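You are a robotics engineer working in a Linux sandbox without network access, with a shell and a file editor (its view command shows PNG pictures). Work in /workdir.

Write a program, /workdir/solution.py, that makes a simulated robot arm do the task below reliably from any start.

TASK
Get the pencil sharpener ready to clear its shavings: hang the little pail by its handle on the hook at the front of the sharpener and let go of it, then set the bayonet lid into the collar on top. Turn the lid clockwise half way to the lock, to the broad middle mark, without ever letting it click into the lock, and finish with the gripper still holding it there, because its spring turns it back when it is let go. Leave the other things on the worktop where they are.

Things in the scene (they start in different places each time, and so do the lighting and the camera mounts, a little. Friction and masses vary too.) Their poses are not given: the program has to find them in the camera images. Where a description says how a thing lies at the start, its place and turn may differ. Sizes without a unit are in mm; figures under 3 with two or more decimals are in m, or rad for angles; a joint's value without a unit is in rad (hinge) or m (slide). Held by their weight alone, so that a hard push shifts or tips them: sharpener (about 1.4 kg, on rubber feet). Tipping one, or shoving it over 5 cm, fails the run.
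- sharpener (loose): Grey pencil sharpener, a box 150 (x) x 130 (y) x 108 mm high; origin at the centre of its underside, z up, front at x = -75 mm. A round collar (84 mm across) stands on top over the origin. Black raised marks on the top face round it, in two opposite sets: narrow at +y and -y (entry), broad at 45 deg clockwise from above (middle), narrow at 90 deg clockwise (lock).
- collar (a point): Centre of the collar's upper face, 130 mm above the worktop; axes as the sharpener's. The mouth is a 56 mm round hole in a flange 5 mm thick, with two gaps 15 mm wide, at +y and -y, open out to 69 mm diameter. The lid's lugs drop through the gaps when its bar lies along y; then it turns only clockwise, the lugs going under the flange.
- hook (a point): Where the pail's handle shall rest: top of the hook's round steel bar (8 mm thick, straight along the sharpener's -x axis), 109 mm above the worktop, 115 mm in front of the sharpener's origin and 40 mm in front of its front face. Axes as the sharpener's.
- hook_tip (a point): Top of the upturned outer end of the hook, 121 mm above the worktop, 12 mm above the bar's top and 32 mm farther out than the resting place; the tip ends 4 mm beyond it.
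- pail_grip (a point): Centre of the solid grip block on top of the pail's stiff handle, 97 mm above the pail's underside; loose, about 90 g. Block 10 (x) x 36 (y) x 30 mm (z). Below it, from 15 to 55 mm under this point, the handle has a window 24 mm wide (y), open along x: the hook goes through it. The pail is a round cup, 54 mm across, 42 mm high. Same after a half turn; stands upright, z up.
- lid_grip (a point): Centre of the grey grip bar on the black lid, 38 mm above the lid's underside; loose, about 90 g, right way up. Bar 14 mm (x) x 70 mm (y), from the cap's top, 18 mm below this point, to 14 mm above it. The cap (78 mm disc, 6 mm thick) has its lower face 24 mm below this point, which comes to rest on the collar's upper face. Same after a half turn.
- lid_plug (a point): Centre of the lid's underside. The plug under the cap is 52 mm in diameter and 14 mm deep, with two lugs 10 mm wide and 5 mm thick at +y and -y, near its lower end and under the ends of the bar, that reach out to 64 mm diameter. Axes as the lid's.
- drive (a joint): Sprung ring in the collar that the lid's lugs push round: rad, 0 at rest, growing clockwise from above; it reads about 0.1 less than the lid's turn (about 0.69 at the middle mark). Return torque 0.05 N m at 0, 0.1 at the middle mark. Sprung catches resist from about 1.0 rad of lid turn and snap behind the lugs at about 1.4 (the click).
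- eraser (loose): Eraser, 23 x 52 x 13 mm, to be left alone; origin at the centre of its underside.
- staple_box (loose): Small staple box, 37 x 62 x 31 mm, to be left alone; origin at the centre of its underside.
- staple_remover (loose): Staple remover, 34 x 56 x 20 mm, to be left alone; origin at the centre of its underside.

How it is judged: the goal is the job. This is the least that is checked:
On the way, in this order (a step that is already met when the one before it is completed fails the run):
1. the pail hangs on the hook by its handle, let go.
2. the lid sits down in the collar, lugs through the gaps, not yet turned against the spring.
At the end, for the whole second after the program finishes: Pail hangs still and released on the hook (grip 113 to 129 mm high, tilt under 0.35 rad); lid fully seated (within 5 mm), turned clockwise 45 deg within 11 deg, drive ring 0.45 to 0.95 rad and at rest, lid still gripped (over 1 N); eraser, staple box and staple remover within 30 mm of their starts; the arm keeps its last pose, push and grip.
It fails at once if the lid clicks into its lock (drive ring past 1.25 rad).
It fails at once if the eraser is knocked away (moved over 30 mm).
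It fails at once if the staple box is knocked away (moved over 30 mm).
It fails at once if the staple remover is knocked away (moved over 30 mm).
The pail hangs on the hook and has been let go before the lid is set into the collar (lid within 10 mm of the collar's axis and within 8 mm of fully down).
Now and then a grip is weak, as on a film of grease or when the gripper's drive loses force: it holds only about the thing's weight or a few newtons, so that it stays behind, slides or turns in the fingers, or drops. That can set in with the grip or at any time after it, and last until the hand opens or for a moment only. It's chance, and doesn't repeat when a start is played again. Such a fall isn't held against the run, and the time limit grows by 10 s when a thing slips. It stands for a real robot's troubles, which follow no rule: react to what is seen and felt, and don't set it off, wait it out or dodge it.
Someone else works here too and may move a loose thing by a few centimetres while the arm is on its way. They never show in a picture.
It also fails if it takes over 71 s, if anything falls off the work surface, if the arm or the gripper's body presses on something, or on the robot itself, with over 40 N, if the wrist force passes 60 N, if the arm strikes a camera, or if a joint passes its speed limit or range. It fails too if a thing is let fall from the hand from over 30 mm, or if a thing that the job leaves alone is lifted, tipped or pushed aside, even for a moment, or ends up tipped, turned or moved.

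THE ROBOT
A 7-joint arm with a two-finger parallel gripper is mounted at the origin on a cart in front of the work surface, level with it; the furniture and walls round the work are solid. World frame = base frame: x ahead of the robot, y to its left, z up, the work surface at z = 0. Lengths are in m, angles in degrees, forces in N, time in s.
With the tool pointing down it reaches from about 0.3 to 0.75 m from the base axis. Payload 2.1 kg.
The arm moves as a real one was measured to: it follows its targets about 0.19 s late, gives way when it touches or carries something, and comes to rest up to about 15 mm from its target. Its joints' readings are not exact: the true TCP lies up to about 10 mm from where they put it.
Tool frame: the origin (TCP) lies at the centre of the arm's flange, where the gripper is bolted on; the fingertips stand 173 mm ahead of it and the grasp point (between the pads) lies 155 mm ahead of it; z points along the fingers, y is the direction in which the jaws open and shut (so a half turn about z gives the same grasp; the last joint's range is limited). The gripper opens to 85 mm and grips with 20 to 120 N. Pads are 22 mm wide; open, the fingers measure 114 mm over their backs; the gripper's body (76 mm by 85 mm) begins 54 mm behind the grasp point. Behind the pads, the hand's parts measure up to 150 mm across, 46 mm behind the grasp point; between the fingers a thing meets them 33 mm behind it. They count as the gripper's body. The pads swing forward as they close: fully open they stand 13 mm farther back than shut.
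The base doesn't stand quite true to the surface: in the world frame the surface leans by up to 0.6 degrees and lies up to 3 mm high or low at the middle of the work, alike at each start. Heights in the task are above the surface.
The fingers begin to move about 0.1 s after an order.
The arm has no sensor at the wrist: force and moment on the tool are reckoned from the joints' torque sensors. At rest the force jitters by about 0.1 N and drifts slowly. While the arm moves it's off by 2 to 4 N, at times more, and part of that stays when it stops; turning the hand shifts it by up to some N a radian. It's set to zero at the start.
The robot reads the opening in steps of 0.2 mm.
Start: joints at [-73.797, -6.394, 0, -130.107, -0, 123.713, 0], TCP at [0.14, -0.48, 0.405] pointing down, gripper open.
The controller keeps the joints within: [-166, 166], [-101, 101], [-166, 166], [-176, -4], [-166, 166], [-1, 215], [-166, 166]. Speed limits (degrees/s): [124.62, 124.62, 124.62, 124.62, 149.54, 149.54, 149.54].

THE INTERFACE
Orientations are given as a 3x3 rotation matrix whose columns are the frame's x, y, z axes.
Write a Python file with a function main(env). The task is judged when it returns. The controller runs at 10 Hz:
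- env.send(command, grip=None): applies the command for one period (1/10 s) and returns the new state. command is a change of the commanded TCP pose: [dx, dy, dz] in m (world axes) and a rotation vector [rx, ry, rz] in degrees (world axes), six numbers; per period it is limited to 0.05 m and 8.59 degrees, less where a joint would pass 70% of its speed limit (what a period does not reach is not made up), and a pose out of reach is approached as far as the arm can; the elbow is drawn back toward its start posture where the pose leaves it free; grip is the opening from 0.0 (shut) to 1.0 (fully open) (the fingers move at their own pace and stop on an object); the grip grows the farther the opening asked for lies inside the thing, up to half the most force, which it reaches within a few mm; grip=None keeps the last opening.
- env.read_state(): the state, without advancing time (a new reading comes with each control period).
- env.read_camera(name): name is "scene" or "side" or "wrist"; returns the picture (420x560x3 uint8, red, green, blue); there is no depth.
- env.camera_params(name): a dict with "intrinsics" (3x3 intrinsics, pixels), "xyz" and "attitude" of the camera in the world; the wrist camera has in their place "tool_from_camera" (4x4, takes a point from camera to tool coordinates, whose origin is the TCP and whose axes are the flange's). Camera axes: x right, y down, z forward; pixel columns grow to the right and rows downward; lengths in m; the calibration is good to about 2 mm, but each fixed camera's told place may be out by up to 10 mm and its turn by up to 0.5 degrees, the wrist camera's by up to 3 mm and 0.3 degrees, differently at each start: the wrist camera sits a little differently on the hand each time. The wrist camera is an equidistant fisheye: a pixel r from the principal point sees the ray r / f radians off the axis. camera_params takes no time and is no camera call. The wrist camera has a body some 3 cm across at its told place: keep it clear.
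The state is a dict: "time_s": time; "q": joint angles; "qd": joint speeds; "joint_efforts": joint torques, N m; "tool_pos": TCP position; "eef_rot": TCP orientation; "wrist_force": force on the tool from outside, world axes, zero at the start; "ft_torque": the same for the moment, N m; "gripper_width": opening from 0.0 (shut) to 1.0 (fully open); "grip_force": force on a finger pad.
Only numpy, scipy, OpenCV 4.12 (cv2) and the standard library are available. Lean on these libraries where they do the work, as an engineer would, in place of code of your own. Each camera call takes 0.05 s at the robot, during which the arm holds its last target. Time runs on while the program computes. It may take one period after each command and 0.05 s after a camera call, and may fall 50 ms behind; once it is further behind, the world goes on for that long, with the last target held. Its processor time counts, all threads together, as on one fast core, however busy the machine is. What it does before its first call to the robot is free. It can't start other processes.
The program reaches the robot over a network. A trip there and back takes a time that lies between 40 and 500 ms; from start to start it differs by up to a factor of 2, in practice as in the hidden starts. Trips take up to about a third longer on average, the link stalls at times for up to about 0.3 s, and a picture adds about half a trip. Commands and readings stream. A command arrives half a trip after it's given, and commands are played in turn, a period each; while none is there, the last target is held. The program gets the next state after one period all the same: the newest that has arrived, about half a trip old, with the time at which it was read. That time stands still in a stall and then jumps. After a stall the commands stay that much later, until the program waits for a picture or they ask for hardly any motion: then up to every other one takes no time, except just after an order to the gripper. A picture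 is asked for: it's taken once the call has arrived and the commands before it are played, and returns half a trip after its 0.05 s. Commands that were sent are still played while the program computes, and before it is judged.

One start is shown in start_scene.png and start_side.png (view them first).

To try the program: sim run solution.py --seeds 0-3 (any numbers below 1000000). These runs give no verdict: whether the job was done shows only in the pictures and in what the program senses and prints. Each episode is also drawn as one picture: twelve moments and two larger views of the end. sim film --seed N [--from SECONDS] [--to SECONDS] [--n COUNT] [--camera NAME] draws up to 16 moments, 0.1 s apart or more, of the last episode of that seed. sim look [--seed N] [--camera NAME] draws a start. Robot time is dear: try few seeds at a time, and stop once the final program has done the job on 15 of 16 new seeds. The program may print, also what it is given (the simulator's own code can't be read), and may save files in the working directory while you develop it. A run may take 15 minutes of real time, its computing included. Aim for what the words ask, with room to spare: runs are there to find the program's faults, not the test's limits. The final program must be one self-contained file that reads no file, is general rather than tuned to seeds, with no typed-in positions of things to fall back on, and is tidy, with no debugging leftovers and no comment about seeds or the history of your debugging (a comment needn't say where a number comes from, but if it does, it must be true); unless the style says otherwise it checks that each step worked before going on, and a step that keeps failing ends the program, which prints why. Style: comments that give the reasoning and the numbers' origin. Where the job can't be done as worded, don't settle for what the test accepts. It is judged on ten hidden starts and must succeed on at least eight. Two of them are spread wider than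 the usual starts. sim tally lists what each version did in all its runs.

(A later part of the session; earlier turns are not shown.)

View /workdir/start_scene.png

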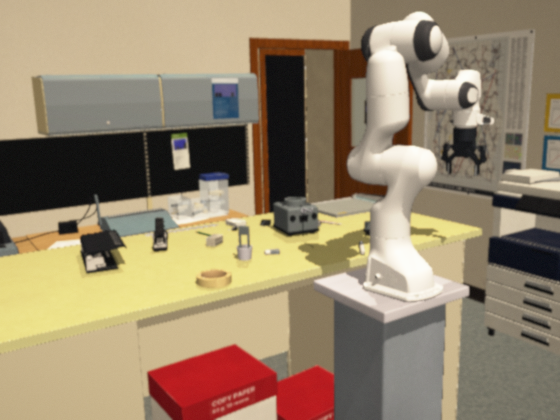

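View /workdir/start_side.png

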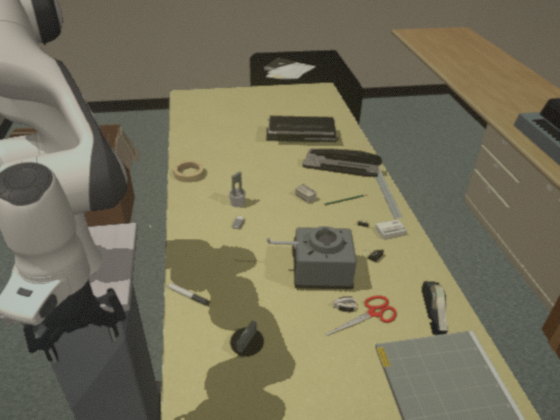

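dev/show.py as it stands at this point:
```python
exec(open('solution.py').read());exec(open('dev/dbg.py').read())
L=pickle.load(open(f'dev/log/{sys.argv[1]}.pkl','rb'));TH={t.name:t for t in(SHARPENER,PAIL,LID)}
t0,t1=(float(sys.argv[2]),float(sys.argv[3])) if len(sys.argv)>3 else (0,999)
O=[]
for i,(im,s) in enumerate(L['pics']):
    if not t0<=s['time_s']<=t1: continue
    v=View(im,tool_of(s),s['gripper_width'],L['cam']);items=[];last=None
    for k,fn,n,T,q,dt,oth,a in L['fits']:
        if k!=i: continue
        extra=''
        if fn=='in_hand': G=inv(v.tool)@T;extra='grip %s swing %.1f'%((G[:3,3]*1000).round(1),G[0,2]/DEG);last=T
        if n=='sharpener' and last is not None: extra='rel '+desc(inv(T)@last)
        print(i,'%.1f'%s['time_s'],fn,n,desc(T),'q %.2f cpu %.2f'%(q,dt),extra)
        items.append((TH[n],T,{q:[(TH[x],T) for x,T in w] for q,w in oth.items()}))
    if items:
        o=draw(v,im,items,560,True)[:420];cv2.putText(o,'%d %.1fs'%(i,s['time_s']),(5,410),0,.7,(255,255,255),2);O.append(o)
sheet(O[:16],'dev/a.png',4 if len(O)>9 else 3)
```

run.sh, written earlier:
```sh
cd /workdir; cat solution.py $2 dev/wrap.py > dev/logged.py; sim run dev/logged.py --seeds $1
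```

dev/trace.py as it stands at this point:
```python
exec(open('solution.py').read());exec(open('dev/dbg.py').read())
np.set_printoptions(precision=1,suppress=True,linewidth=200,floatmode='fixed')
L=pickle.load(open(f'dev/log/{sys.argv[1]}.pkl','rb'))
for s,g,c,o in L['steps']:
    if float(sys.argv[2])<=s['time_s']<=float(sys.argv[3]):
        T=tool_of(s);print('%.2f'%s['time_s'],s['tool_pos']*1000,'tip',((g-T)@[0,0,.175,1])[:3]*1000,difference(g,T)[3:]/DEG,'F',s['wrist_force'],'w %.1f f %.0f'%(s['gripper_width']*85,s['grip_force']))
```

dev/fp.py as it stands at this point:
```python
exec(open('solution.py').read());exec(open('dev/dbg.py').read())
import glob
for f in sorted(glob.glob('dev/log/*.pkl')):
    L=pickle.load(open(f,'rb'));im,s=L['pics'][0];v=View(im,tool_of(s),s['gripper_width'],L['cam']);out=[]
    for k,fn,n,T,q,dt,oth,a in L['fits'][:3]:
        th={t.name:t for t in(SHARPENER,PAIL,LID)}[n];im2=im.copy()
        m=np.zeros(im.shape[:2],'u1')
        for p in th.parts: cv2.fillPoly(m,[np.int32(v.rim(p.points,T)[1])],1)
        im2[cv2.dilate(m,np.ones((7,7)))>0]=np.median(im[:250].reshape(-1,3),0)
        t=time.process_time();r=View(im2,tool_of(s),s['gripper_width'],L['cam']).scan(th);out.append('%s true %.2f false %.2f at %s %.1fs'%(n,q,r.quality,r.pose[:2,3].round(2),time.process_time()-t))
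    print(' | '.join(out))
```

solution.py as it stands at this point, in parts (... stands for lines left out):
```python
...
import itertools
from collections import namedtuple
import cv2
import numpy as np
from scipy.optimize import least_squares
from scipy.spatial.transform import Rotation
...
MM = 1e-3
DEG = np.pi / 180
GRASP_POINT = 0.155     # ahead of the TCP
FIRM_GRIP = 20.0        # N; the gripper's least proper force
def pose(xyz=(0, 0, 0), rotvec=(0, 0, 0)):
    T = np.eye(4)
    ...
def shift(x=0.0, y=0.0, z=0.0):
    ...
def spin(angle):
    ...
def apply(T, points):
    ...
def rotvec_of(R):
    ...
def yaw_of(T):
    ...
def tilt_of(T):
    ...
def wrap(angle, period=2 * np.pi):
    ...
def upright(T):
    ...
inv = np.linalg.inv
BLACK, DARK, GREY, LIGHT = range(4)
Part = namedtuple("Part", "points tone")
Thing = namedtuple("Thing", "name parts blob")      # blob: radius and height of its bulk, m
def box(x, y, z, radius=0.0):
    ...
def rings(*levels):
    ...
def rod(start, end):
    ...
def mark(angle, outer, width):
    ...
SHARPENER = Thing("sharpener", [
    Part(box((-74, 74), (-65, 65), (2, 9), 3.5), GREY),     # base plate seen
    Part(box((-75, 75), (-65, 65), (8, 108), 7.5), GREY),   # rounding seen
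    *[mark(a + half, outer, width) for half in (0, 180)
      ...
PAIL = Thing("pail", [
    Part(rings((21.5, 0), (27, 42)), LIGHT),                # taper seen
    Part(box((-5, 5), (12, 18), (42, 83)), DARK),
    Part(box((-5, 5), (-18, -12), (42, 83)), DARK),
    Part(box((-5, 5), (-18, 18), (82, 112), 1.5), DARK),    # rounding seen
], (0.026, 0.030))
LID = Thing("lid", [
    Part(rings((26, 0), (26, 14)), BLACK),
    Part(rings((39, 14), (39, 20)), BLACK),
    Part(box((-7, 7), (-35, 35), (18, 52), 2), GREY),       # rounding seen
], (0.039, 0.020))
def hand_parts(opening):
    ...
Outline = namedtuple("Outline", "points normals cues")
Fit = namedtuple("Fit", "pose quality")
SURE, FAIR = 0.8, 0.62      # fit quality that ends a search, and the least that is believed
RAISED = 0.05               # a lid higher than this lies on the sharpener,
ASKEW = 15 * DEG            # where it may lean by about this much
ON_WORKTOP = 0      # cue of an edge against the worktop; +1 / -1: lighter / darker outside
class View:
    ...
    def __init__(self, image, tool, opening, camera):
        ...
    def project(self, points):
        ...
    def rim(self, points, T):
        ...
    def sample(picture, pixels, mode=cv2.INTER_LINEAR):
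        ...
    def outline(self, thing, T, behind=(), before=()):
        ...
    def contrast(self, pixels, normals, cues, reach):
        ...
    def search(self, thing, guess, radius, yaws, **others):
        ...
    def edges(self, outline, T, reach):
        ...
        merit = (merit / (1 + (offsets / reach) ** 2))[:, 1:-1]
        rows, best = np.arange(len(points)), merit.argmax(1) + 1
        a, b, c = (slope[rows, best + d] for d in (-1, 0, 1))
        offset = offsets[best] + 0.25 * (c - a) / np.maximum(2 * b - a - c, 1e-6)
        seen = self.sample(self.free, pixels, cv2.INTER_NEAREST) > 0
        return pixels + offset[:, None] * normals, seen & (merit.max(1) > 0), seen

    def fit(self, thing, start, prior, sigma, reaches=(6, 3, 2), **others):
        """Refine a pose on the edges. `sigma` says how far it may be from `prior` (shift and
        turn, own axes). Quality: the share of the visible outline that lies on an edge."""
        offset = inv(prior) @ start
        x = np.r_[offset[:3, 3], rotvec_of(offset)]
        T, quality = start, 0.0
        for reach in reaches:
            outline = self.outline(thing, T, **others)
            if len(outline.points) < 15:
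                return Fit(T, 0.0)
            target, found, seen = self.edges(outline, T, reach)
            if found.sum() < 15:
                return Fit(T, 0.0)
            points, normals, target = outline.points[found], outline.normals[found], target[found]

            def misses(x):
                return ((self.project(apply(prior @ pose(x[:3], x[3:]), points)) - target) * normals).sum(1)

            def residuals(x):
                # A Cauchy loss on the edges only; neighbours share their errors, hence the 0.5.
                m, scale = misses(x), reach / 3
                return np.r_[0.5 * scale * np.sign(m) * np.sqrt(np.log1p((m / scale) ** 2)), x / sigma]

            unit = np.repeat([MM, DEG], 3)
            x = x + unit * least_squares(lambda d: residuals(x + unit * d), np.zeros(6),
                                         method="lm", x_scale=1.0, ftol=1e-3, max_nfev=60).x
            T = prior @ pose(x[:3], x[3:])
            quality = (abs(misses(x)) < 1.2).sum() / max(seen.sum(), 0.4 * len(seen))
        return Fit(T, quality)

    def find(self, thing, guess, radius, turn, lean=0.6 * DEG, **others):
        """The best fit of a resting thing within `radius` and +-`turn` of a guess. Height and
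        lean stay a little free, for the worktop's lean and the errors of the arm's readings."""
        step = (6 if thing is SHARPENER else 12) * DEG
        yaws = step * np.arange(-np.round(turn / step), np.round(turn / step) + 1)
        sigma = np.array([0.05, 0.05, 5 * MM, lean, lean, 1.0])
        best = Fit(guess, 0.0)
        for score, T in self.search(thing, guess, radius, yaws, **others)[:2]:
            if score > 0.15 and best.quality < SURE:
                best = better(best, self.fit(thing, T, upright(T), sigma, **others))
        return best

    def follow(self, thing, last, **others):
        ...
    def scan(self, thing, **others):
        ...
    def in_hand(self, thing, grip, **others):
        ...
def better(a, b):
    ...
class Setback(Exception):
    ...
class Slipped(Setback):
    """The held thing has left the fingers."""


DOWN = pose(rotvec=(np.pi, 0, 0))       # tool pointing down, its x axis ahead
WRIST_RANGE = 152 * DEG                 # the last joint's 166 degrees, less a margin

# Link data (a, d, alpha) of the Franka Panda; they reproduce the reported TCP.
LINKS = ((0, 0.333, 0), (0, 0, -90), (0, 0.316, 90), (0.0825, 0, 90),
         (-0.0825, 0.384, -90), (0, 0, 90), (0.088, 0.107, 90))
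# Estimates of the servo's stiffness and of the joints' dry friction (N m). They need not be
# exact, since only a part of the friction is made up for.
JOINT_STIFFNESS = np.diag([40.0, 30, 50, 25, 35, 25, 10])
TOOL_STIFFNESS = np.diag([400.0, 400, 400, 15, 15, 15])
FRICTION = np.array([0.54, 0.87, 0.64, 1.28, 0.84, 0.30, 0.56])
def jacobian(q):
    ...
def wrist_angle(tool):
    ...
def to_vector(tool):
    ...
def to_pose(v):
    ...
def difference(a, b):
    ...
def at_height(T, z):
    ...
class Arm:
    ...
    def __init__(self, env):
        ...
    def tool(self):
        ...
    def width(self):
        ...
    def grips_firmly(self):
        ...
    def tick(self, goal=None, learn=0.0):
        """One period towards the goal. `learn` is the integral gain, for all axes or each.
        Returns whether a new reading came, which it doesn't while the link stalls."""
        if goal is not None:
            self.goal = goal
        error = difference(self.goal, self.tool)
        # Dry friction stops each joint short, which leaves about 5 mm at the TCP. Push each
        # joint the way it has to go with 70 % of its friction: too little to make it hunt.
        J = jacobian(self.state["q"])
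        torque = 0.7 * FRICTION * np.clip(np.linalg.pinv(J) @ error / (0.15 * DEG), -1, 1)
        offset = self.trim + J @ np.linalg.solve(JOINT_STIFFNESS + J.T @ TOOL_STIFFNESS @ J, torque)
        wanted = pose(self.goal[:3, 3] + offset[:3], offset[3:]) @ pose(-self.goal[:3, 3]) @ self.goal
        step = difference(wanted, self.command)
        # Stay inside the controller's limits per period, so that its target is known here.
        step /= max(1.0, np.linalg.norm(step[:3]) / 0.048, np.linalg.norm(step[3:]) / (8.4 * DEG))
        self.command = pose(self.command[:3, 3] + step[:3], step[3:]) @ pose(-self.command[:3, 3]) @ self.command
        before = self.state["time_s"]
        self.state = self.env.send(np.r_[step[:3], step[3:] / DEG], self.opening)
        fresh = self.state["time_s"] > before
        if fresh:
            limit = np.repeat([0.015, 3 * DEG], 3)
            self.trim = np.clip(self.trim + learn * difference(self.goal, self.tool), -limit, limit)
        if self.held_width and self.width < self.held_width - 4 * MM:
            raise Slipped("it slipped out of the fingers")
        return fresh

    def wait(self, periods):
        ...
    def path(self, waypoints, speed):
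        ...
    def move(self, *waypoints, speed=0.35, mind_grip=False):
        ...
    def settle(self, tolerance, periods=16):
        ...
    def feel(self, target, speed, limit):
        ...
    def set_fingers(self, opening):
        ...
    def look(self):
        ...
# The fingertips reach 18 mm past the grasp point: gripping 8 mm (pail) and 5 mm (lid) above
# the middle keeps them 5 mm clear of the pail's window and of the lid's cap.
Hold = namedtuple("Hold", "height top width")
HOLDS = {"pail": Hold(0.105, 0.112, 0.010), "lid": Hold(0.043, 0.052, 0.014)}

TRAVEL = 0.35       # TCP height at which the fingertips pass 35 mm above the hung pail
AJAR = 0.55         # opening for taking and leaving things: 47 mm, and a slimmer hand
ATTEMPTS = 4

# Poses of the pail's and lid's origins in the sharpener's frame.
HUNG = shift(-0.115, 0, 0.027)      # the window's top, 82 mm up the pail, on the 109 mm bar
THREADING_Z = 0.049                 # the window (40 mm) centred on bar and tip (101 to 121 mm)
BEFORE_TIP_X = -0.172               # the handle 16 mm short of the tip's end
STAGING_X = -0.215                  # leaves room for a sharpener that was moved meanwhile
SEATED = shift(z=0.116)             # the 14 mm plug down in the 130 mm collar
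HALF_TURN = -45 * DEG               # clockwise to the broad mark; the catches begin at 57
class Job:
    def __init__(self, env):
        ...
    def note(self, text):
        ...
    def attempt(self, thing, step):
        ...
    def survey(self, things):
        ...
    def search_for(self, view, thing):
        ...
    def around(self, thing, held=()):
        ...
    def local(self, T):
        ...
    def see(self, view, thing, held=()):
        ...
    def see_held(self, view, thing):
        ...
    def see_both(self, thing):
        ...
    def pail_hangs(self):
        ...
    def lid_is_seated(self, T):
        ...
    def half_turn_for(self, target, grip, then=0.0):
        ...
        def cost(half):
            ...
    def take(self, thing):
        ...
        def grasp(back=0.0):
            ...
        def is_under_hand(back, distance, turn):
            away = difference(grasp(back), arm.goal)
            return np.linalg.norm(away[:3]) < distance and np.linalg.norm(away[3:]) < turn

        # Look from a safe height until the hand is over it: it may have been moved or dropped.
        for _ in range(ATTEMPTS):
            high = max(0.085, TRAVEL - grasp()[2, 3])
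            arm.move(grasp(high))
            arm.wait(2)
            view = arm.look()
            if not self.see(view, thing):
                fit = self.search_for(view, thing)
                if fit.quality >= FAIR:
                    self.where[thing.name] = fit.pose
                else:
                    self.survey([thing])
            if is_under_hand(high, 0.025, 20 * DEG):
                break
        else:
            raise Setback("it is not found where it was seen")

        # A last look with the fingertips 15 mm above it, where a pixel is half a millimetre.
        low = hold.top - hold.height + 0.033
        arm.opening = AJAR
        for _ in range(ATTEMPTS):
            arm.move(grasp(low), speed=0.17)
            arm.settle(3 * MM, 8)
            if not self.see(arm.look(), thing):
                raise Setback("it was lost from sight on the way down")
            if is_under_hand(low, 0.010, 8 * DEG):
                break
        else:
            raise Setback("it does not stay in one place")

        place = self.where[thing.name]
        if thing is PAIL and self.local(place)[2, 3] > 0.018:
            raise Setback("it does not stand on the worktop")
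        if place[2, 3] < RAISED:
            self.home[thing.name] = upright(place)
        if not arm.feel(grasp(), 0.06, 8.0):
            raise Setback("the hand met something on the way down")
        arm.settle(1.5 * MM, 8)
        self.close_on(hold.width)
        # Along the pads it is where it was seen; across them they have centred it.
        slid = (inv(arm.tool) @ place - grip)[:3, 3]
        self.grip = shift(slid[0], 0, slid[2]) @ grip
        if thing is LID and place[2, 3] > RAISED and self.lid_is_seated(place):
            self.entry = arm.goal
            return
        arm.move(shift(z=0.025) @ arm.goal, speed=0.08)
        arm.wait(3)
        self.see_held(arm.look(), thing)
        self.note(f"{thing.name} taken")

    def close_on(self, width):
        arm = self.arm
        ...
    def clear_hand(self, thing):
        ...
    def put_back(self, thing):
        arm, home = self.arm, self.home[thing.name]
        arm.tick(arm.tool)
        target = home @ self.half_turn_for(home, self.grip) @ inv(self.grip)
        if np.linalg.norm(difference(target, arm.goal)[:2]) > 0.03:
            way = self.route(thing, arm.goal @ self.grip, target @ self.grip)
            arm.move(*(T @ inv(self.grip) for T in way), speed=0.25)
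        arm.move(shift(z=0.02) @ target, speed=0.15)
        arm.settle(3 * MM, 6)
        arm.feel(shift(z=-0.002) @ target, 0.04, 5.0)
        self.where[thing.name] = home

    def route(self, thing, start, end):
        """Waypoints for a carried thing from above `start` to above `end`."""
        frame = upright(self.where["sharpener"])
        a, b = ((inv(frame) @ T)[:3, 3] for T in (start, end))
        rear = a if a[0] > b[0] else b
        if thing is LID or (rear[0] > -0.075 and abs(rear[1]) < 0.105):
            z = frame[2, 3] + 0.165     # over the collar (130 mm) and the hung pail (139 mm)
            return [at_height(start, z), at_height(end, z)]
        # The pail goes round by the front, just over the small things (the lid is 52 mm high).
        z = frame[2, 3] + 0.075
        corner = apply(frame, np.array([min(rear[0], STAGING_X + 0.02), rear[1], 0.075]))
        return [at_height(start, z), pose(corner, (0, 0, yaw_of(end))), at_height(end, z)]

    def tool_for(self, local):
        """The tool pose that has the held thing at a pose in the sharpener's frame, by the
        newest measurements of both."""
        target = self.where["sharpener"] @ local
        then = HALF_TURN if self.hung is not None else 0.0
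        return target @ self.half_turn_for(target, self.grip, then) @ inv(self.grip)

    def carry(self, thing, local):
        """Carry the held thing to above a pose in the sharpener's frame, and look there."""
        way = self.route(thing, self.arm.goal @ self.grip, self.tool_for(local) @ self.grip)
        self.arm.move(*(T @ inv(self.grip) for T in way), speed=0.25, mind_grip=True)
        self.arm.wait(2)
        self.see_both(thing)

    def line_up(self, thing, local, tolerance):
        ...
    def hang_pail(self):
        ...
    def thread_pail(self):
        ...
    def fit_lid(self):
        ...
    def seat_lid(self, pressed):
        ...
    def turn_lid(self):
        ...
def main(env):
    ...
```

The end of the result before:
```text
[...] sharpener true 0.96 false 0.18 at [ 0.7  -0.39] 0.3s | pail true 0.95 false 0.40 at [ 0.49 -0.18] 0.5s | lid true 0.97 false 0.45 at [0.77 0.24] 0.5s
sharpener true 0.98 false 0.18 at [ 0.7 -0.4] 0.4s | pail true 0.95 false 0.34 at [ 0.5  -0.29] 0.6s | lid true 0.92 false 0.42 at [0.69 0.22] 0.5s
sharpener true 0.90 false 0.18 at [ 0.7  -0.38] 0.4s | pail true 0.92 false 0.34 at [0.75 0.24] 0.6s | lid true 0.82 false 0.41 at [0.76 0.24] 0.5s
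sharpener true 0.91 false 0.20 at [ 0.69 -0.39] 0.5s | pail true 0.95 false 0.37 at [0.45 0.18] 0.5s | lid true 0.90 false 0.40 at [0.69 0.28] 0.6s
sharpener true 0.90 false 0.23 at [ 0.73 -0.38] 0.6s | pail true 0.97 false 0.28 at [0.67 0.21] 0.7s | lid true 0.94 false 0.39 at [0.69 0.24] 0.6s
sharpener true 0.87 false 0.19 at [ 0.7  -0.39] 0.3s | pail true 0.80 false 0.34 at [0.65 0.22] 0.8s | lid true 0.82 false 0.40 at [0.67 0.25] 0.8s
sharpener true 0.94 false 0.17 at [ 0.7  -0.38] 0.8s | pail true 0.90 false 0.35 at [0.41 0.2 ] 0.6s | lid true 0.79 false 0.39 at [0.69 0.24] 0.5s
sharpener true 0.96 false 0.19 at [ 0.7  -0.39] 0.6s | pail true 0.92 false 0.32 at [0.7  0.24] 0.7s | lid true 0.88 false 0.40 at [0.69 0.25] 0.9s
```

```bash
cd /workdir; sed -i 's/^SURE, FAIR = 0.8, 0.62 .*/# Fit quality that ends a search, and the least that is believed. In trials other things on\n# the worktop reached 0.45 at most, the right ones 0.7 to 1.\nSURE, FAIR = 0.77, 0.57/' solution.py
cat > dev/inj.py <<'E'

# ---- dev fault injection
_done=[]
def _inject(fn,thing,after,kind='drop',nth=1):
    f=getattr(Job,fn);cnt=[0]
    def g(s,*a,**k):
        if thing is None or a[0] is thing:
            cnt[0]+=1
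            if cnt[0]==nth:
                env=s.arm.env;orig=env.send;n=[0];rs=env.read_state;weak=[False]
                def fake(st):
                    if weak[0]: st=dict(st,grip_force=3.0)
                    return st
                def send(c,gr=None):
                    n[0]+=1
                    if kind=='drop' and after<=n[0]<after+5: gr=0.22
                    if kind=='weak':
                        if n[0]==after: weak[0]=True
                        if gr>0: weak[0]=False
                    if n[0]==after: print('   inject',kind,fn,s.arm.state['time_s'])
                    return fake(orig(c,gr))
                env.send=send;env.read_state=lambda:fake(rs())
        return f(s,*a,**k)
    setattr(Job,fn,g)
E
t(){ (cat dev/inj.py; echo "$2") > dev/inj_now.py; bash dev/run.sh $1 dev/inj_now.py; }
t 10 "_inject('carry',PAIL,7)"; t 11 "_inject('carry',LID,9)"; t 12 "_inject('line_up',LID,1)"; t 13 "_inject('thread_pail',None,13);_inject('turn_lid',None,5,'weak')"
```

```text
seed 10: ran (49.06 s, 3.07 s of it while the program computed)
  peaks (forces smoothed over 0.04 s; joint_speed as a share of its limit): {'wrist_N': 4.06, 'joint_speed': 0.5}
  printed:
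    log 46812
     10.6 s  pail taken
       inject drop carry 11.125
     12.0 s  pail: the grip has gone weak
     22.7 s  pail: no upright pail is to be seen
     34.2 s  pail: no upright pail is to be seen
     45.4 s  pail: no upright pail is to be seen
     47.7 s  stopped: the pail could not be placed in 4 attempts
seed 10 drawn, picture: /workdir/pics/film_15_10.png
1 run
seed 11: ran (52.93 s, 1.04 s of it while the program computed)
  peaks (forces smoothed over 0.04 s; joint_speed as a share of its limit): {'wrist_N': 9.52, 'joint_speed': 0.43}
  printed:
    log 70328
     10.2 s  pail taken
     20.6 s  pail hangs on the hook
     27.7 s  lid taken
       inject drop carry 28.4833
     29.1 s  lid: the grip has gone weak
     40.1 s  lid taken
     49.2 s  lid seated
     51.5 s  lid held at 44.1 degrees
seed 11 drawn, picture: /workdir/pics/film_16_11.png
1 run
seed 12: ran (45.63 s, 0.94 s of it while the program computed)
  peaks (forces smoothed over 0.04 s; joint_speed as a share of its limit): {'wrist_N': 7.65, 'joint_speed': 0.6}
  printed:
    log 17536
     10.2 s  pail taken
     21.7 s  pail hangs on the hook
     28.7 s  lid taken
       inject drop line_up 31.2833
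     32.1 s  lid: it slipped out of the fingers
     42.0 s  lid seated
     44.2 s  lid held at 43.9 degrees
seed 12 drawn, picture: /workdir/pics/film_17_12.png
1 run
seed 13: ran (53.62 s, 0.59 s of it while the program computed)
  peaks (forces smoothed over 0.04 s; joint_speed as a share of its limit): {'wrist_N': 9.76, 'joint_speed': 0.58}; upsets: ['pail was moved 32 mm at 4.2 s']
  printed:
    log 74405
     11.2 s  pail taken
       inject drop thread_pail 17.0083
     18.0 s  pail: it slipped out of the fingers
     20.6 s  pail hangs on the hook
     27.9 s  lid taken
     36.8 s  lid seated
       inject weak turn_lid 37.175
     39.1 s  lid: the grip has given way to the spring
     47.5 s  the grip is only 8 N: gripping again
     49.9 s  lid seated
     52.2 s  lid held at 43.6 degrees
seed 13 drawn, picture: /workdir/pics/film_18_13.png
1 run
```

```bash
cd /workdir; python3 dev/show.py 46812 11 23; cp dev/a.png dev/b.png; python3 dev/show.py 17536 31 45; cp dev/a.png dev/c.png;  python3 dev/show.py 74405 39 55 | cut -c1-170; python3 dev/trace.py 74405 38.5 50 | awk 'NR%2'
```

View /workdir/dev/b.png

View /workdir/dev/c.png

```text
4 16.0 follow pail   465.2   132.7    0.8 yaw   13.7 tilt   0.0  -0.1 q 0.15 cpu 0.36 
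4 16.0 scan pail   752.3   396.4    0.2 yaw   52.1 tilt  -0.0   0.0 q 0.54 cpu 0.62 
5 18.6 scan pail   522.4  -174.6   -0.1 yaw   73.2 tilt   0.0   0.0 q 0.30 cpu 0.70 
6 20.3 scan pail   376.0   253.0   -0.0 yaw   12.0 tilt  -0.0  -0.0 q 0.36 cpu 0.48 
7 22.7 scan pail   413.3  -271.6   -0.1 yaw   77.7 tilt  -0.0   0.0 q 0.38 cpu 0.53 
13 31.3 in_hand lid   584.9     6.5  169.7 yaw  167.8 tilt   0.9  -0.2 q 0.99 cpu 0.05 grip [ -1.1  -0.3 199. ] swing 0.3
13 31.3 follow sharpener   591.0     5.8    4.2 yaw  -13.8 tilt  -0.3   0.2 q 0.96 cpu 0.07 rel    -5.1    -1.0  165.6 yaw -178.4 tilt   1.3  -0.1
14 35.4 follow lid   627.8    26.9    2.3 yaw -150.8 tilt  -0.1  -0.0 q 0.30 cpu 0.39 
14 35.4 scan lid   448.2    30.5   -0.6 yaw   80.8 tilt  -0.0  -0.0 q 0.20 cpu 0.81 
14 35.4 find lid   589.2     5.1  119.2 yaw  -11.0 tilt  -1.4  -0.3 q 1.00 cpu 0.66 
15 37.1 follow lid   589.0     4.6  122.8 yaw  -11.1 tilt  -1.2  -0.4 q 0.99 cpu 0.06 
16 38.8 follow lid   589.2     5.0  119.0 yaw  -11.0 tilt  -1.4  -0.4 q 0.99 cpu 0.06 
17 41.1 in_hand lid   590.5     5.4  120.6 yaw  168.9 tilt  -0.2  -0.2 q 1.00 cpu 0.04 grip [ -0.9  -0.3 198.1] swing 0.3
17 41.1 follow sharpener   590.9     6.1    4.1 yaw  -12.8 tilt  -0.4   0.3 q 0.94 cpu 0.07 rel     0.7    -1.2  116.6 yaw -178.3 tilt   0.3  -0.5
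18 44.2 in_hand lid   591.8     6.9  120.3 yaw  123.4 tilt  -1.1   0.5 q 0.99 cpu 0.04 grip [ -1.4  -0.3 197. ] swing 0.8
18 44.2 follow sharpener   592.0     5.8    5.6 yaw  -12.7 tilt  -0.4   0.2 q 0.96 cpu 0.06 rel     0.5     0.8  114.7 yaw  136.1 tilt  -0.7   0.1
16 39.1 in_hand lid   605.1   -66.4  120.4 yaw  126.3 tilt  -0.9   0.6 q 1.00 cpu 0.05 grip [ -0.7  -2.1 198.6] swing 0.7
16 39.1 follow sharpener   605.1   -68.0    5.3 yaw   -9.8 tilt  -0.4   0.3 q 0.94 cpu 0.08 rel     0.6     1.2  115.1 yaw  136.1 tilt  -0.5   0.2
17 43.5 follow lid   606.5   -68.1  120.9 yaw  -10.5 tilt  -1.5   0.0 q 0.98 cpu 0.04 
18 45.1 follow lid   606.3   -67.3  118.6 yaw  -10.6 tilt  -1.4   0.1 q 0.99 cpu 0.04 
19 49.0 in_hand lid   606.6   -66.7  119.9 yaw  169.6 tilt  -0.1  -0.2 q 0.98 cpu 0.04 grip [ -0.8  -2.3 199.6] swing 0.3
19 49.0 follow sharpener   606.4   -67.0    3.3 yaw  -10.0 tilt  -0.5   0.4 q 0.97 cpu 0.04 rel     1.4    -0.2  116.6 yaw  179.6 tilt   0.6  -0.5
20 52.2 in_hand lid   605.5   -66.5  120.1 yaw  126.5 tilt  -1.0   0.9 q 1.00 cpu 0.04 grip [ -0.8  -2.4 199.6] swing 0.5
20 52.2 follow sharpener   605.7   -68.0    5.4 yaw   -9.9 tilt  -0.4   0.3 q 0.93 cpu 0.07 rel     0.5     1.0  114.7 yaw  136.4 tilt  -0.7   0.6
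38.58 [602.4 -62.4 319.0] tip [ 0.1  0.0 -5.9] [ 0.1  0.6 -3.0] F [2.1 3.6 3.7] w 12.9 f 61
38.77 [602.4 -62.3 319.0] tip [ 0.1 -0.0 -5.9] [ 0.1  0.6 -1.4] F [2.5 3.7 3.7] w 12.9 f 61
38.98 [602.4 -62.3 319.0] tip [ 0.1 -0.0 -5.9] [ 0.1  0.6 -1.2] F [2.4 3.6 3.7] w 12.9 f 61
39.37 [602.4 -62.3 319.0] tip [ 0.0 -0.3 -5.9] [0.1 0.6 5.8] F [2.4 3.4 3.6] w 12.9 f 61
39.58 [602.5 -62.7 319.0] tip [-0.3 -0.6 -5.9] [ 0.1  0.5 15.8] F [1.4 3.6 3.1] w 12.9 f 61
39.77 [602.5 -62.8 318.9] tip [-0.5 -1.2 -5.8] [-0.1  0.5 25.1] F [0.8 3.2 3.9] w 12.9 f 61
39.97 [602.4 -63.2 318.8] tip [-0.5 -1.3 -5.7] [-0.2  0.3 22.8] F [1.9 2.6 4.4] w 12.9 f 61
40.18 [602.4 -63.8 318.7] tip [-0.5 -1.0 -5.6] [-0.2  0.1  9.9] F [1.7 2.2 3.2] w 12.9 f 61
40.38 [602.2 -64.6 318.6] tip [-0.3 -0.3 -5.5] [-0.2  0.1  2.6] F [2.2 1.3 3.6] w 12.9 f 61
40.58 [602.2 -64.9 318.7] tip [-0.4  0.1 -5.6] [-0.2  0.1  0.6] F [2.9 0.8 2.6] w 12.9 f 60
40.78 [601.4 -64.8 317.1] tip [ 0.9 -0.1 -4.0] [-0.2 -0.1  0.2] F [2.4 1.5 0.7] w 27.4 f 0
40.98 [600.5 -64.7 314.4] tip [ 2.8 -0.1 -1.3] [-0.2 -0.4  0.1] F [2.4 2.6 0.5] w 46.7 f 0
41.17 [600.5 -64.7 314.3] tip [ 2.9 -0.1  2.8] [-0.2 -0.5  0.1] F [2.4 2.8 0.5] w 46.7 f 0
41.38 [600.5 -64.7 314.3] tip [ 2.9 -0.1 22.8] [-0.2 -0.5  0.1] F [2.2 2.6 0.3] w 46.7 f 0
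41.58 [602.5 -64.9 317.7] tip [-0.3  0.3 47.4] [-0.1 -0.1  0.1] F [2.0 1.8 0.4] w 46.7 f 0
41.78 [605.1 -65.4 335.8] tip [-3.3  0.9 45.3] [-0.1  0.1  0.1] F [ 1.3  0.7 -1.2] w 46.7 f 0
41.98 [605.4 -65.6 364.8] tip [-4.1  1.5 18.3] [0.1 0.2 0.1] F [3.1 2.1 1.2] w 46.7 f 0
42.17 [604.0 -65.5 382.4] tip [-3.2  1.6  0.7] [0.1 0.4 0.1] F [2.6 3.2 1.1] w 46.7 f 0
42.37 [603.3 -65.5 384.6] tip [-2.3  1.6 -1.5] [0.1 0.3 0.1] F [2.5 2.5 0.4] w 72.6 f 0
42.58 [603.0 -65.4 383.9] tip [-1.6  1.5 -0.8] [0.1 0.2 0.1] F [2.5 2.1 0.2] w 85.0 f 0
42.78 [602.2 -65.3 382.4] tip [0.4 0.9 9.2] [0.4 0.1 0.2] F [2.0 2.9 0.4] w 85.0 f 0
42.98 [602.3 -65.3 382.9] tip [ 0.9  0.5 17.2] [0.7 0.2 0.2] F [1.9 2.4 0.1] w 85.0 f 0
43.17 [604.4 -65.6 389.8] tip [-0.7  0.2 14.5] [0.7 0.2 0.1] F [ 1.7  2.0 -0.3] w 85.0 f 0
43.55 [606.0 -67.3 403.7] tip [-2.2  0.8 -2.8] [ 0.3  0.2 -0.1] F [ 2.8  2.4 -0.8] w 85.0 f 0
43.74 [605.4 -67.3 402.6] tip [ -0.3   0.5 -17.2] [ 0.3  0.0 -0.4] F [ 3.3  2.7 -0.1] w 68.2 f 0
43.94 [603.4 -67.5 392.4] tip [  4.2   0.1 -24.3] [ 0.2 -0.5 -0.5] F [2.6 1.4 1.3] w 46.8 f 0
44.14 [603.7 -68.0 374.4] tip [  4.7   0.4 -13.5] [ 0.2 -0.6 -0.3] F [ 1.2  1.6 -0.0] w 46.7 f 0
44.35 [604.7 -68.2 361.1] tip [ 4.3  0.5 -0.2] [ 0.1 -0.8 -0.2] F [ 1.1  1.1 -0.5] w 46.7 f 0
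44.54 [605.1 -68.3 359.8] tip [3.7 0.5 1.0] [ 0.1 -0.8 -0.1] F [2.0 0.6 0.3] w 46.7 f 0
44.75 [605.2 -68.3 359.9] tip [3.5 0.5 1.0] [ 0.1 -0.7 -0.1] F [1.6 0.5 0.2] w 46.7 f 0
44.95 [605.5 -68.3 360.2] tip [2.6 0.5 0.7] [ 0.1 -0.5 -0.1] F [1.3 1.3 0.5] w 46.7 f 0
45.29 [606.1 -68.3 360.6] tip [ 1.2  0.5 -5.7] [ 0.1 -0.2 -0.1] F [1.6 1.1 0.6] w 46.7 f 0
45.49 [606.0 -68.2 359.4] tip [  0.5   0.7 -16.5] [ 0.1 -0.0 -0.1] F [1.2 1.0 1.4] w 46.7 f 0
45.70 [605.4 -68.1 349.4] tip [  0.8   0.8 -18.5] [ 0.1  0.0 -0.1] F [3.1 2.0 0.2] w 46.7 f 0
45.90 [605.5 -67.7 336.1] tip [  0.9   0.6 -16.0] [ 0.0 -0.0 -0.0] F [2.9 1.9 1.0] w 46.7 f 0
46.10 [605.7 -67.2 324.7] tip [ 0.8  0.0 -8.1] [ 0.0 -0.1  0.0] F [2.5 2.6 1.1] w 46.7 f 0
46.30 [606.0 -67.2 318.3] tip [ 0.6 -0.1 -1.8] [ 0.0 -0.1 -0.0] F [2.8 2.3 0.5] w 46.7 f 0
46.50 [606.2 -67.2 317.8] tip [ 0.2 -0.0 -1.2] [ 0.0 -0.0 -0.0] F [2.9 1.8 1.1] w 46.7 f 0
46.70 [606.3 -67.2 317.8] tip [ 0.0 -0.0 -1.3] [ 0.0 -0.0 -0.0] F [3.0 1.7 1.3] w 46.7 f 0
46.89 [606.3 -67.2 317.8] tip [-0.0 -0.0 -1.3] [ 0.0  0.0 -0.0] F [3.2 1.7 1.2] w 31.0 f 0
47.08 [605.0 -66.9 318.5] tip [ 2.2 -0.4 -2.0] [-0.0 -0.3 -0.0] F [0.4 1.6 2.1] w 12.9 f 61
47.30 [605.1 -67.0 318.5] tip [ 2.0 -0.3 -2.0] [-0.0 -0.3 -0.0] F [1.2 1.6 0.2] w 13.7 f 11
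47.50 [605.1 -67.0 318.5] tip [ 2.0 -0.3 -2.0] [-0.0 -0.3 -0.0] F [1.3 1.6 0.3] w 13.9 f 8
47.62 [605.1 -67.0 318.5] tip [ 2.0 -0.3 -2.0] [-0.0 -0.3 -0.0] F [1.3 1.5 0.2] w 13.9 f 8
47.89 [605.5 -67.2 318.8] tip [ 0.8  0.0 -2.2] [ 0.0 -0.0 -0.0] F [1.5 0.7 0.8] w 44.4 f 0
48.09 [605.6 -67.2 318.9] tip [ 0.6  0.1 -2.3] [0.0 0.0 0.0] F [1.6 0.2 1.0] w 46.7 f 0
48.29 [605.6 -67.2 318.9] tip [ 0.6  0.1 -2.3] [0.0 0.0 0.0] F [1.7 0.4 0.8] w 46.7 f 0
48.49 [605.6 -67.2 318.9] tip [ 0.6  0.1 -2.3] [0.0 0.0 0.0] F [1.6 0.4 0.8] w 27.3 f 0
48.69 [605.0 -67.0 319.5] tip [ 2.0 -0.2 -2.9] [ 0.0 -0.2 -0.0] F [-2.5  1.1  4.5] w 12.9 f 60
49.19 [605.0 -67.0 319.5] tip [ 1.6 -0.1 -3.2] [-0.1 -0.3  0.0] F [-2.5  1.1  4.8] w 12.9 f 60
49.38 [604.9 -66.9 319.4] tip [-0.3  0.3 -4.7] [-0.4 -0.4  0.3] F [-2.2  1.0  5.5] w 12.9 f 60
49.59 [604.6 -66.4 319.3] tip [-1.3  0.5 -5.5] [-0.5 -0.4  0.4] F [-1.2  0.1  5.8] w 12.9 f 60
49.79 [603.3 -65.8 319.1] tip [-1.1  0.4 -5.3] [-0.3 -0.0  0.3] F [-0.8  0.5  5.3] w 12.9 f 60
49.99 [602.9 -65.6 319.0] tip [-1.2  0.5 -5.2] [-0.2  0.1 -2.7] F [-1.7  0.7  6.8] w 12.9 f 60
```

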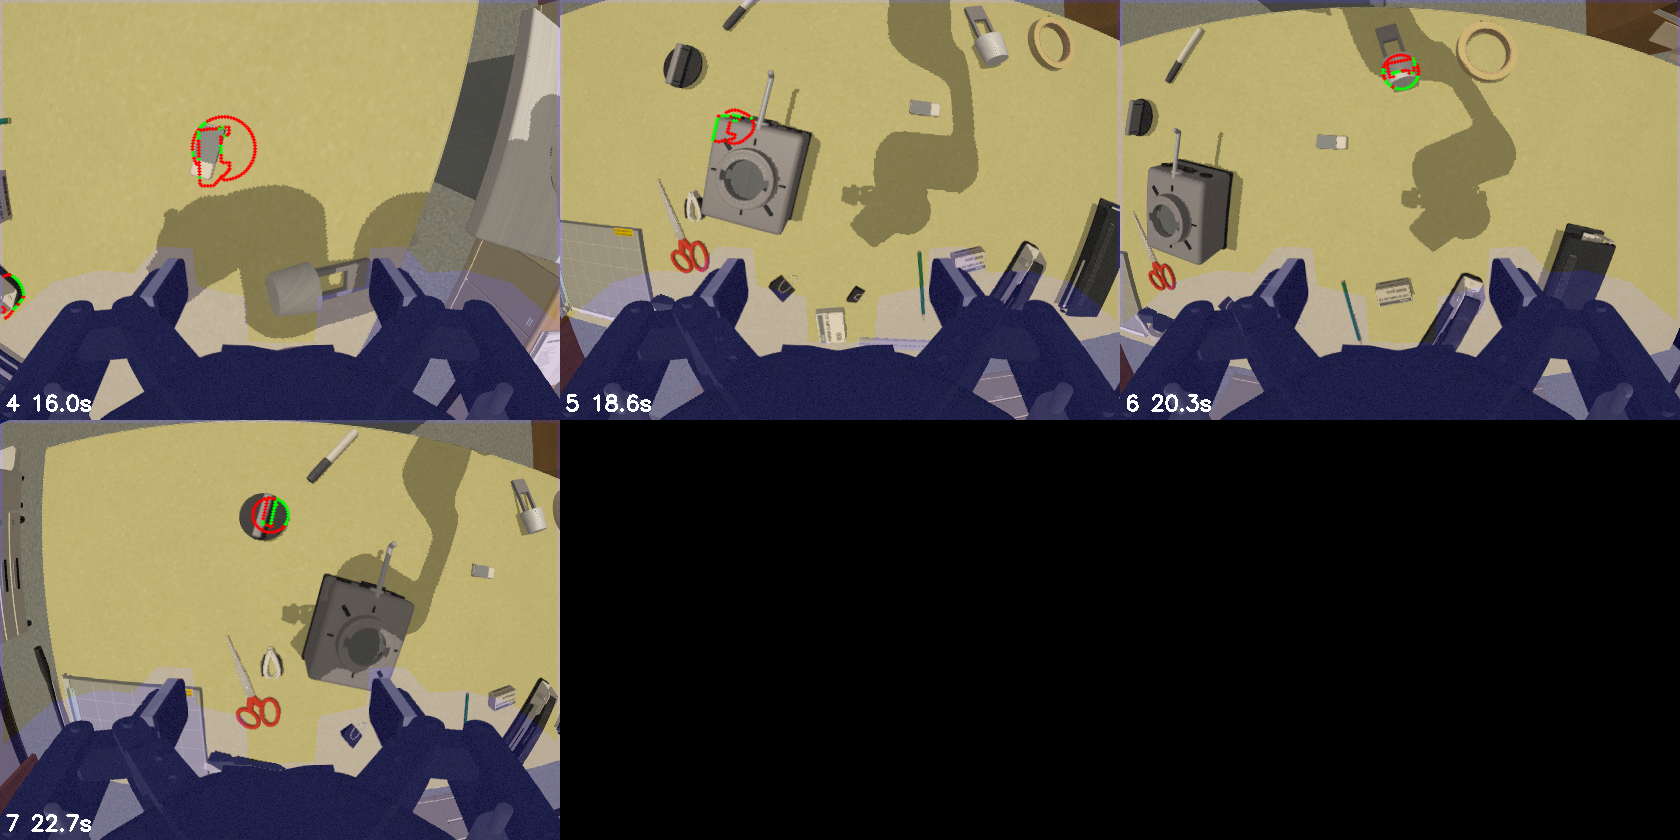

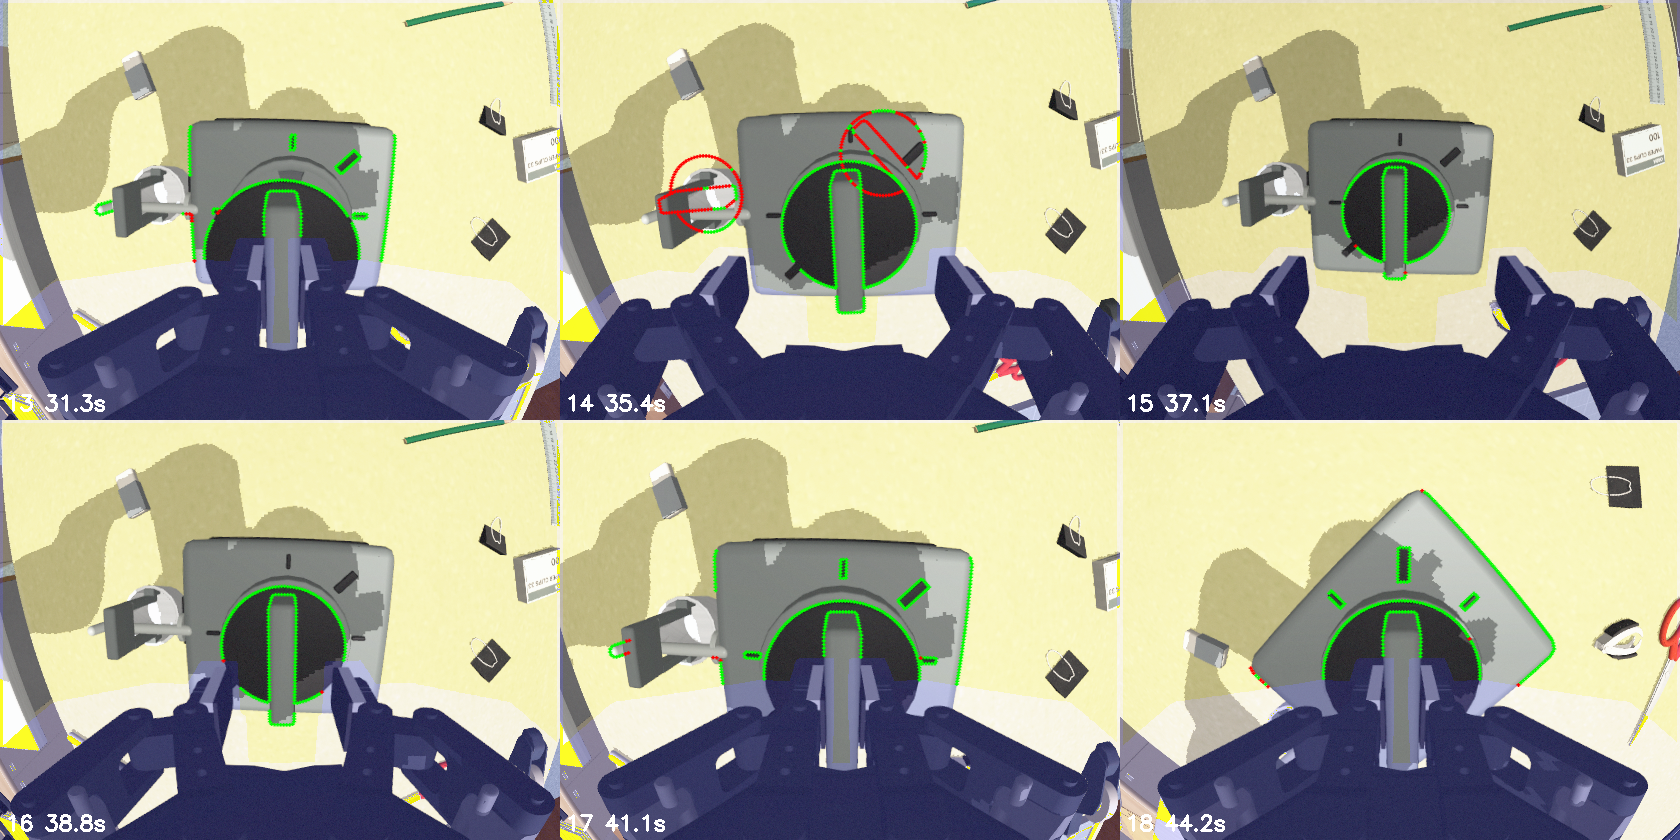

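```bash
cd /workdir; python3 - <<'E'
s=open('solution.py').read()
def rep(a,b):
    global s
    assert s.count(a)==1,a
    s=s.replace(a,b)
rep("def fit(self, thing, start, prior, sigma, reaches=(6, 3, 2), **others):","def fit(self, thing, start, prior, sigma, reaches=(6, 3, 2), least=0.4, **others):")
rep('''turn, own axes). Quality: the share of the visible outline that lies on an edge."""''','''turn, own axes). Quality: the share of the visible outline that lies on an edge; it
        is marked down when less than the share `least` of the outline is in view."""''')
rep("0.4 * len(seen)","least * len(seen)")
rep('''        best = Fit(guess, 0.0)
''','''        least = 0.4 if thing is SHARPENER else 0.75     # half of a small thing proves little
        best = Fit(guess, 0.0)
''')
rep("self.fit(thing, T, upright(T), sigma, **others)","self.fit(thing, T, upright(T), sigma, least=least, **others)")
rep('''        step /= max(1.0, np.linalg.norm(step[:3]) / 0.048, np.linalg.norm(step[3:]) / (8.4 * DEG))
''','''        step /= max(1.0, np.linalg.norm(step[:3]) / 0.048, np.linalg.norm(step[3:]) / (8.4 * DEG),
                    *(abs(to_joints @ step) / JOINT_STEP))
''')
rep('''        torque = 0.7 * FRICTION * np.clip(np.linalg.pinv(J) @ error''','''        to_joints = np.linalg.pinv(J)
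        torque = 0.7 * FRICTION * np.clip(to_joints @ error''')
rep('''
# Link data''','''JOINT_STEP = 0.06 * np.repeat([124.62, 149.54], [4, 3]) * DEG       # per period; the cap is 0.07

# Link data''')
a=s.index("        # The pail goes round by the front"); b=s.index("    def tool_for")
s=s[:a]+'''        # The pail goes round by the front and low, since it topples if it falls far: 24 mm over
        # the tallest small thing (31 mm), or over the lid (52 mm) if that lies near the way.
        corner = pose(apply(frame, np.array([min(rear[0], STAGING_X + 0.02), rear[1], 0])), (0, 0, yaw_of(end)))
        track = np.vstack([np.linspace(T[:2, 3], corner[:2, 3], 30) for T in (start, end)])
        by_lid = np.linalg.norm(track - self.where["lid"][:2, 3], axis=1).min() < 0.11
        return [at_height(T, frame[2, 3] + (0.076 if by_lid else 0.055)) for T in (start, corner, end)]

'''+s[b:]
rep("arm.move(shift(z=0.025) @ arm.goal, speed=0.08)","arm.move(shift(z=0.035) @ arm.goal, speed=0.08)")
rep("speed=0.25, mind_grip=True)","speed=CARRYING, mind_grip=True)")
rep("for T in way), speed=0.25)","for T in way), speed=CARRYING)")
rep("ATTEMPTS = 4\n","CARRYING = 0.18     # m/s with a thing in the hand\nATTEMPTS = 4\n")
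open('solution.py','w').write(s)
E
cat > dev/t4.py <<'E'
exec(open('solution.py').read());exec(open('dev/dbg.py').read())
import glob
for f in sorted(glob.glob('dev/log/*.pkl')):
  L=pickle.load(open(f,'rb'));F=L['fits'];S=F[0][3]
  print(f[8:-4],'S',S[:2,3].round(2),round(yaw_of(S)/DEG),'pail',(inv(S)@F[1][3])[:2,3].round(2),'lid',(inv(S)@F[2][3])[:2,3].round(2),end=' | ')
  for k,fn,n,T,q,dt,oth,a in F:
    if n=='sharpener' and len(oth.get('before',[]))==2:
        im,s=L['pics'][k];v=View(im,tool_of(s),s['gripper_width'],L['cam'])
        r=v.find(PAIL,oth['before'][0][1],.01,0,8*DEG,behind=[(SHARPENER,T)]);l=inv(T)@r.pose
        if r.quality>.5: print((apply(l,np.array([0,0,.097]))*1000).round(0),(l[:2,2]/DEG).round(1),end=' ')
  print()
E
python3 dev/t4.py; t(){ (cat dev/inj.py; echo "$2") > dev/inj_now.py; bash dev/run.sh $1 dev/inj_now.py; }
t 14 "_inject('carry',PAIL,9)"; t 15 "_inject('carry',LID,23)"
```

```text
12638 S [ 0.68 -0.04] -11 pail [-0.3   0.16] lid [-0.19 -0.2 ] | [-121.    3.  120.] [-1.4  4.4] [-122.    2.  119.] [-2.   3.8] [-121.    3.  120.] [-1.7  4.6] [-121.    3.  120.] [-1.7  4.5] [-121.    3.  121.] [-1.5  4.6] 
14217 S [ 0.62 -0.02] -6 pail [-0.13 -0.33] lid [-0.16  0.38] | [-120.    4.  120.] [-1.3  2.1] [-121.    4.  119.] [-1.6  2.2] [-121.    4.  120.] [-1.7  2.3] [-119.    4.  120.] [-1.3  3.1] 
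17536 S [ 0.59 -0.  ] -13 pail [-0.14  0.29] lid [ 0.04 -0.16] | [-120.    3.  120.] [-1.2  3.3] [-120.    2.  120.] [-1.5  2.9] 
41527 S [ 0.65 -0.06] -16 pail [-0.15  0.36] lid [-0.12 -0.17] | [-118.    2.  120.] [-1.5  3.1] [-119.    1.  119.] [-1.8  3.1] [-119.    2.  120.] [-1.6  3.1] 
4184 S [ 0.65 -0.09] -19 pail [-0.24  0.23] lid [-0.08 -0.26] | 
46812 S [ 0.59 -0.13] -14 pail [-0.26  0.41] lid [-0.14 -0.19] | 
67636 S [0.6  0.09] -16 pail [-0.13  0.24] lid [ 0.07 -0.38] | [-121.   -0.  120.] [-1.5 -1.8] [-122.    0.  119.] [-1.7 -1.7] [-122.    0.  120.] [-1.7 -1.6] [-122.    0.  120.] [-1.9 -1.6] [-121.   -0.  120.] [-1.3 -0.9] 
67794 S [0.69 0.01] -9 pail [-0.15 -0.41] lid [-0.28  0.14] | [-120.    2.  119.] [-1.7  2.8] [-121.    2.  119.] [-1.8  3.4] [-121.    2.  120.] [-1.7  3.4] 
70328 S [ 0.64 -0.08] -18 pail [-0.05 -0.27] lid [-0.19  0.32] | [-120.    0.  121.] [-1.4  0.7] [-121.   -0.  120.] [-1.8  0.5] [-121.   -1.  120.] [-1.8  0.4] [-121.   -0.  120.] [-1.7  0.4] 
74405 S [ 0.6  -0.07] -10 pail [-0.21  0.39] lid [-0.02 -0.3 ] | [-117.   -1.  120.] [-1.5 -0.7] [-118.   -2.  119.] [-1.9 -1.1] [-118.   -2.  119.] [-1.9 -1.1] [-118.   -2.  120.] [-1.7 -1.2] [-117.   -2.  120.] [-1.8 -1.1] 
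76578 S [0.59 0.04] 8 pail [-0.28 -0.32] lid [0.05 0.33] | [-121.    3.  121.] [-1.4  3.9] [-122.    2.  120.] [-1.8  3.7] [-122.    2.  120.] [-1.7  3.8] 
79360 S [ 0.65 -0.02] 13 pail [-0.12  0.22] lid [-0.23 -0.25] | 
84086 S [ 0.55 -0.1 ] 8 pail [-0.14 -0.1 ] lid [-0.1   0.33] | [-119.    2.  121.] [-1.2  3.7] [-120.    2.  120.] [-1.5  3.8] [-120.    3.  121.] [-1.6  3.8] 
98178 S [ 0.68 -0.01] 1 pail [-0.29  0.31] lid [-0.12 -0.25] | [-121.    1.  119.] [-1.3  3. ] [-121.    2.  120.] [-1.6  3.3] [-121.    2.  120.] [-1.6  3.2] 
seed 14: ran (47.48 s, 3.33 s of it while the program computed)
  peaks (forces smoothed over 0.04 s; joint_speed as a share of its limit): {'wrist_N': 3.51, 'joint_speed': 0.6}
  printed:
    log 26764
      9.6 s  pail taken
       inject drop carry 10.3667
     11.0 s  pail: the grip has gone weak
     21.9 s  pail: no upright pail is to be seen
     33.0 s  pail: no upright pail is to be seen
     43.7 s  pail: no upright pail is to be seen
     46.0 s  stopped: the pail could not be placed in 4 attempts
seed 14 drawn, picture: /workdir/pics/film_19_14.png
1 run
seed 15: stopped at 71.00 s: out of time (71.0 s, 7.49 s of it while the program computed)
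  peaks (forces smoothed over 0.04 s; joint_speed as a share of its limit): {'wrist_N': 5.57, 'joint_speed': 0.58}
  printed:
    log 25291
     10.4 s  pail taken
     21.6 s  pail hangs on the hook
     29.5 s  lid taken
       inject drop carry 31.6833
     32.5 s  lid: it slipped out of the fingers
     43.4 s  lid: no upright lid is to be seen
     64.4 s  lid: no upright lid is to be seen
seed 15 drawn, picture: /workdir/pics/film_20_15.png
1 run
```

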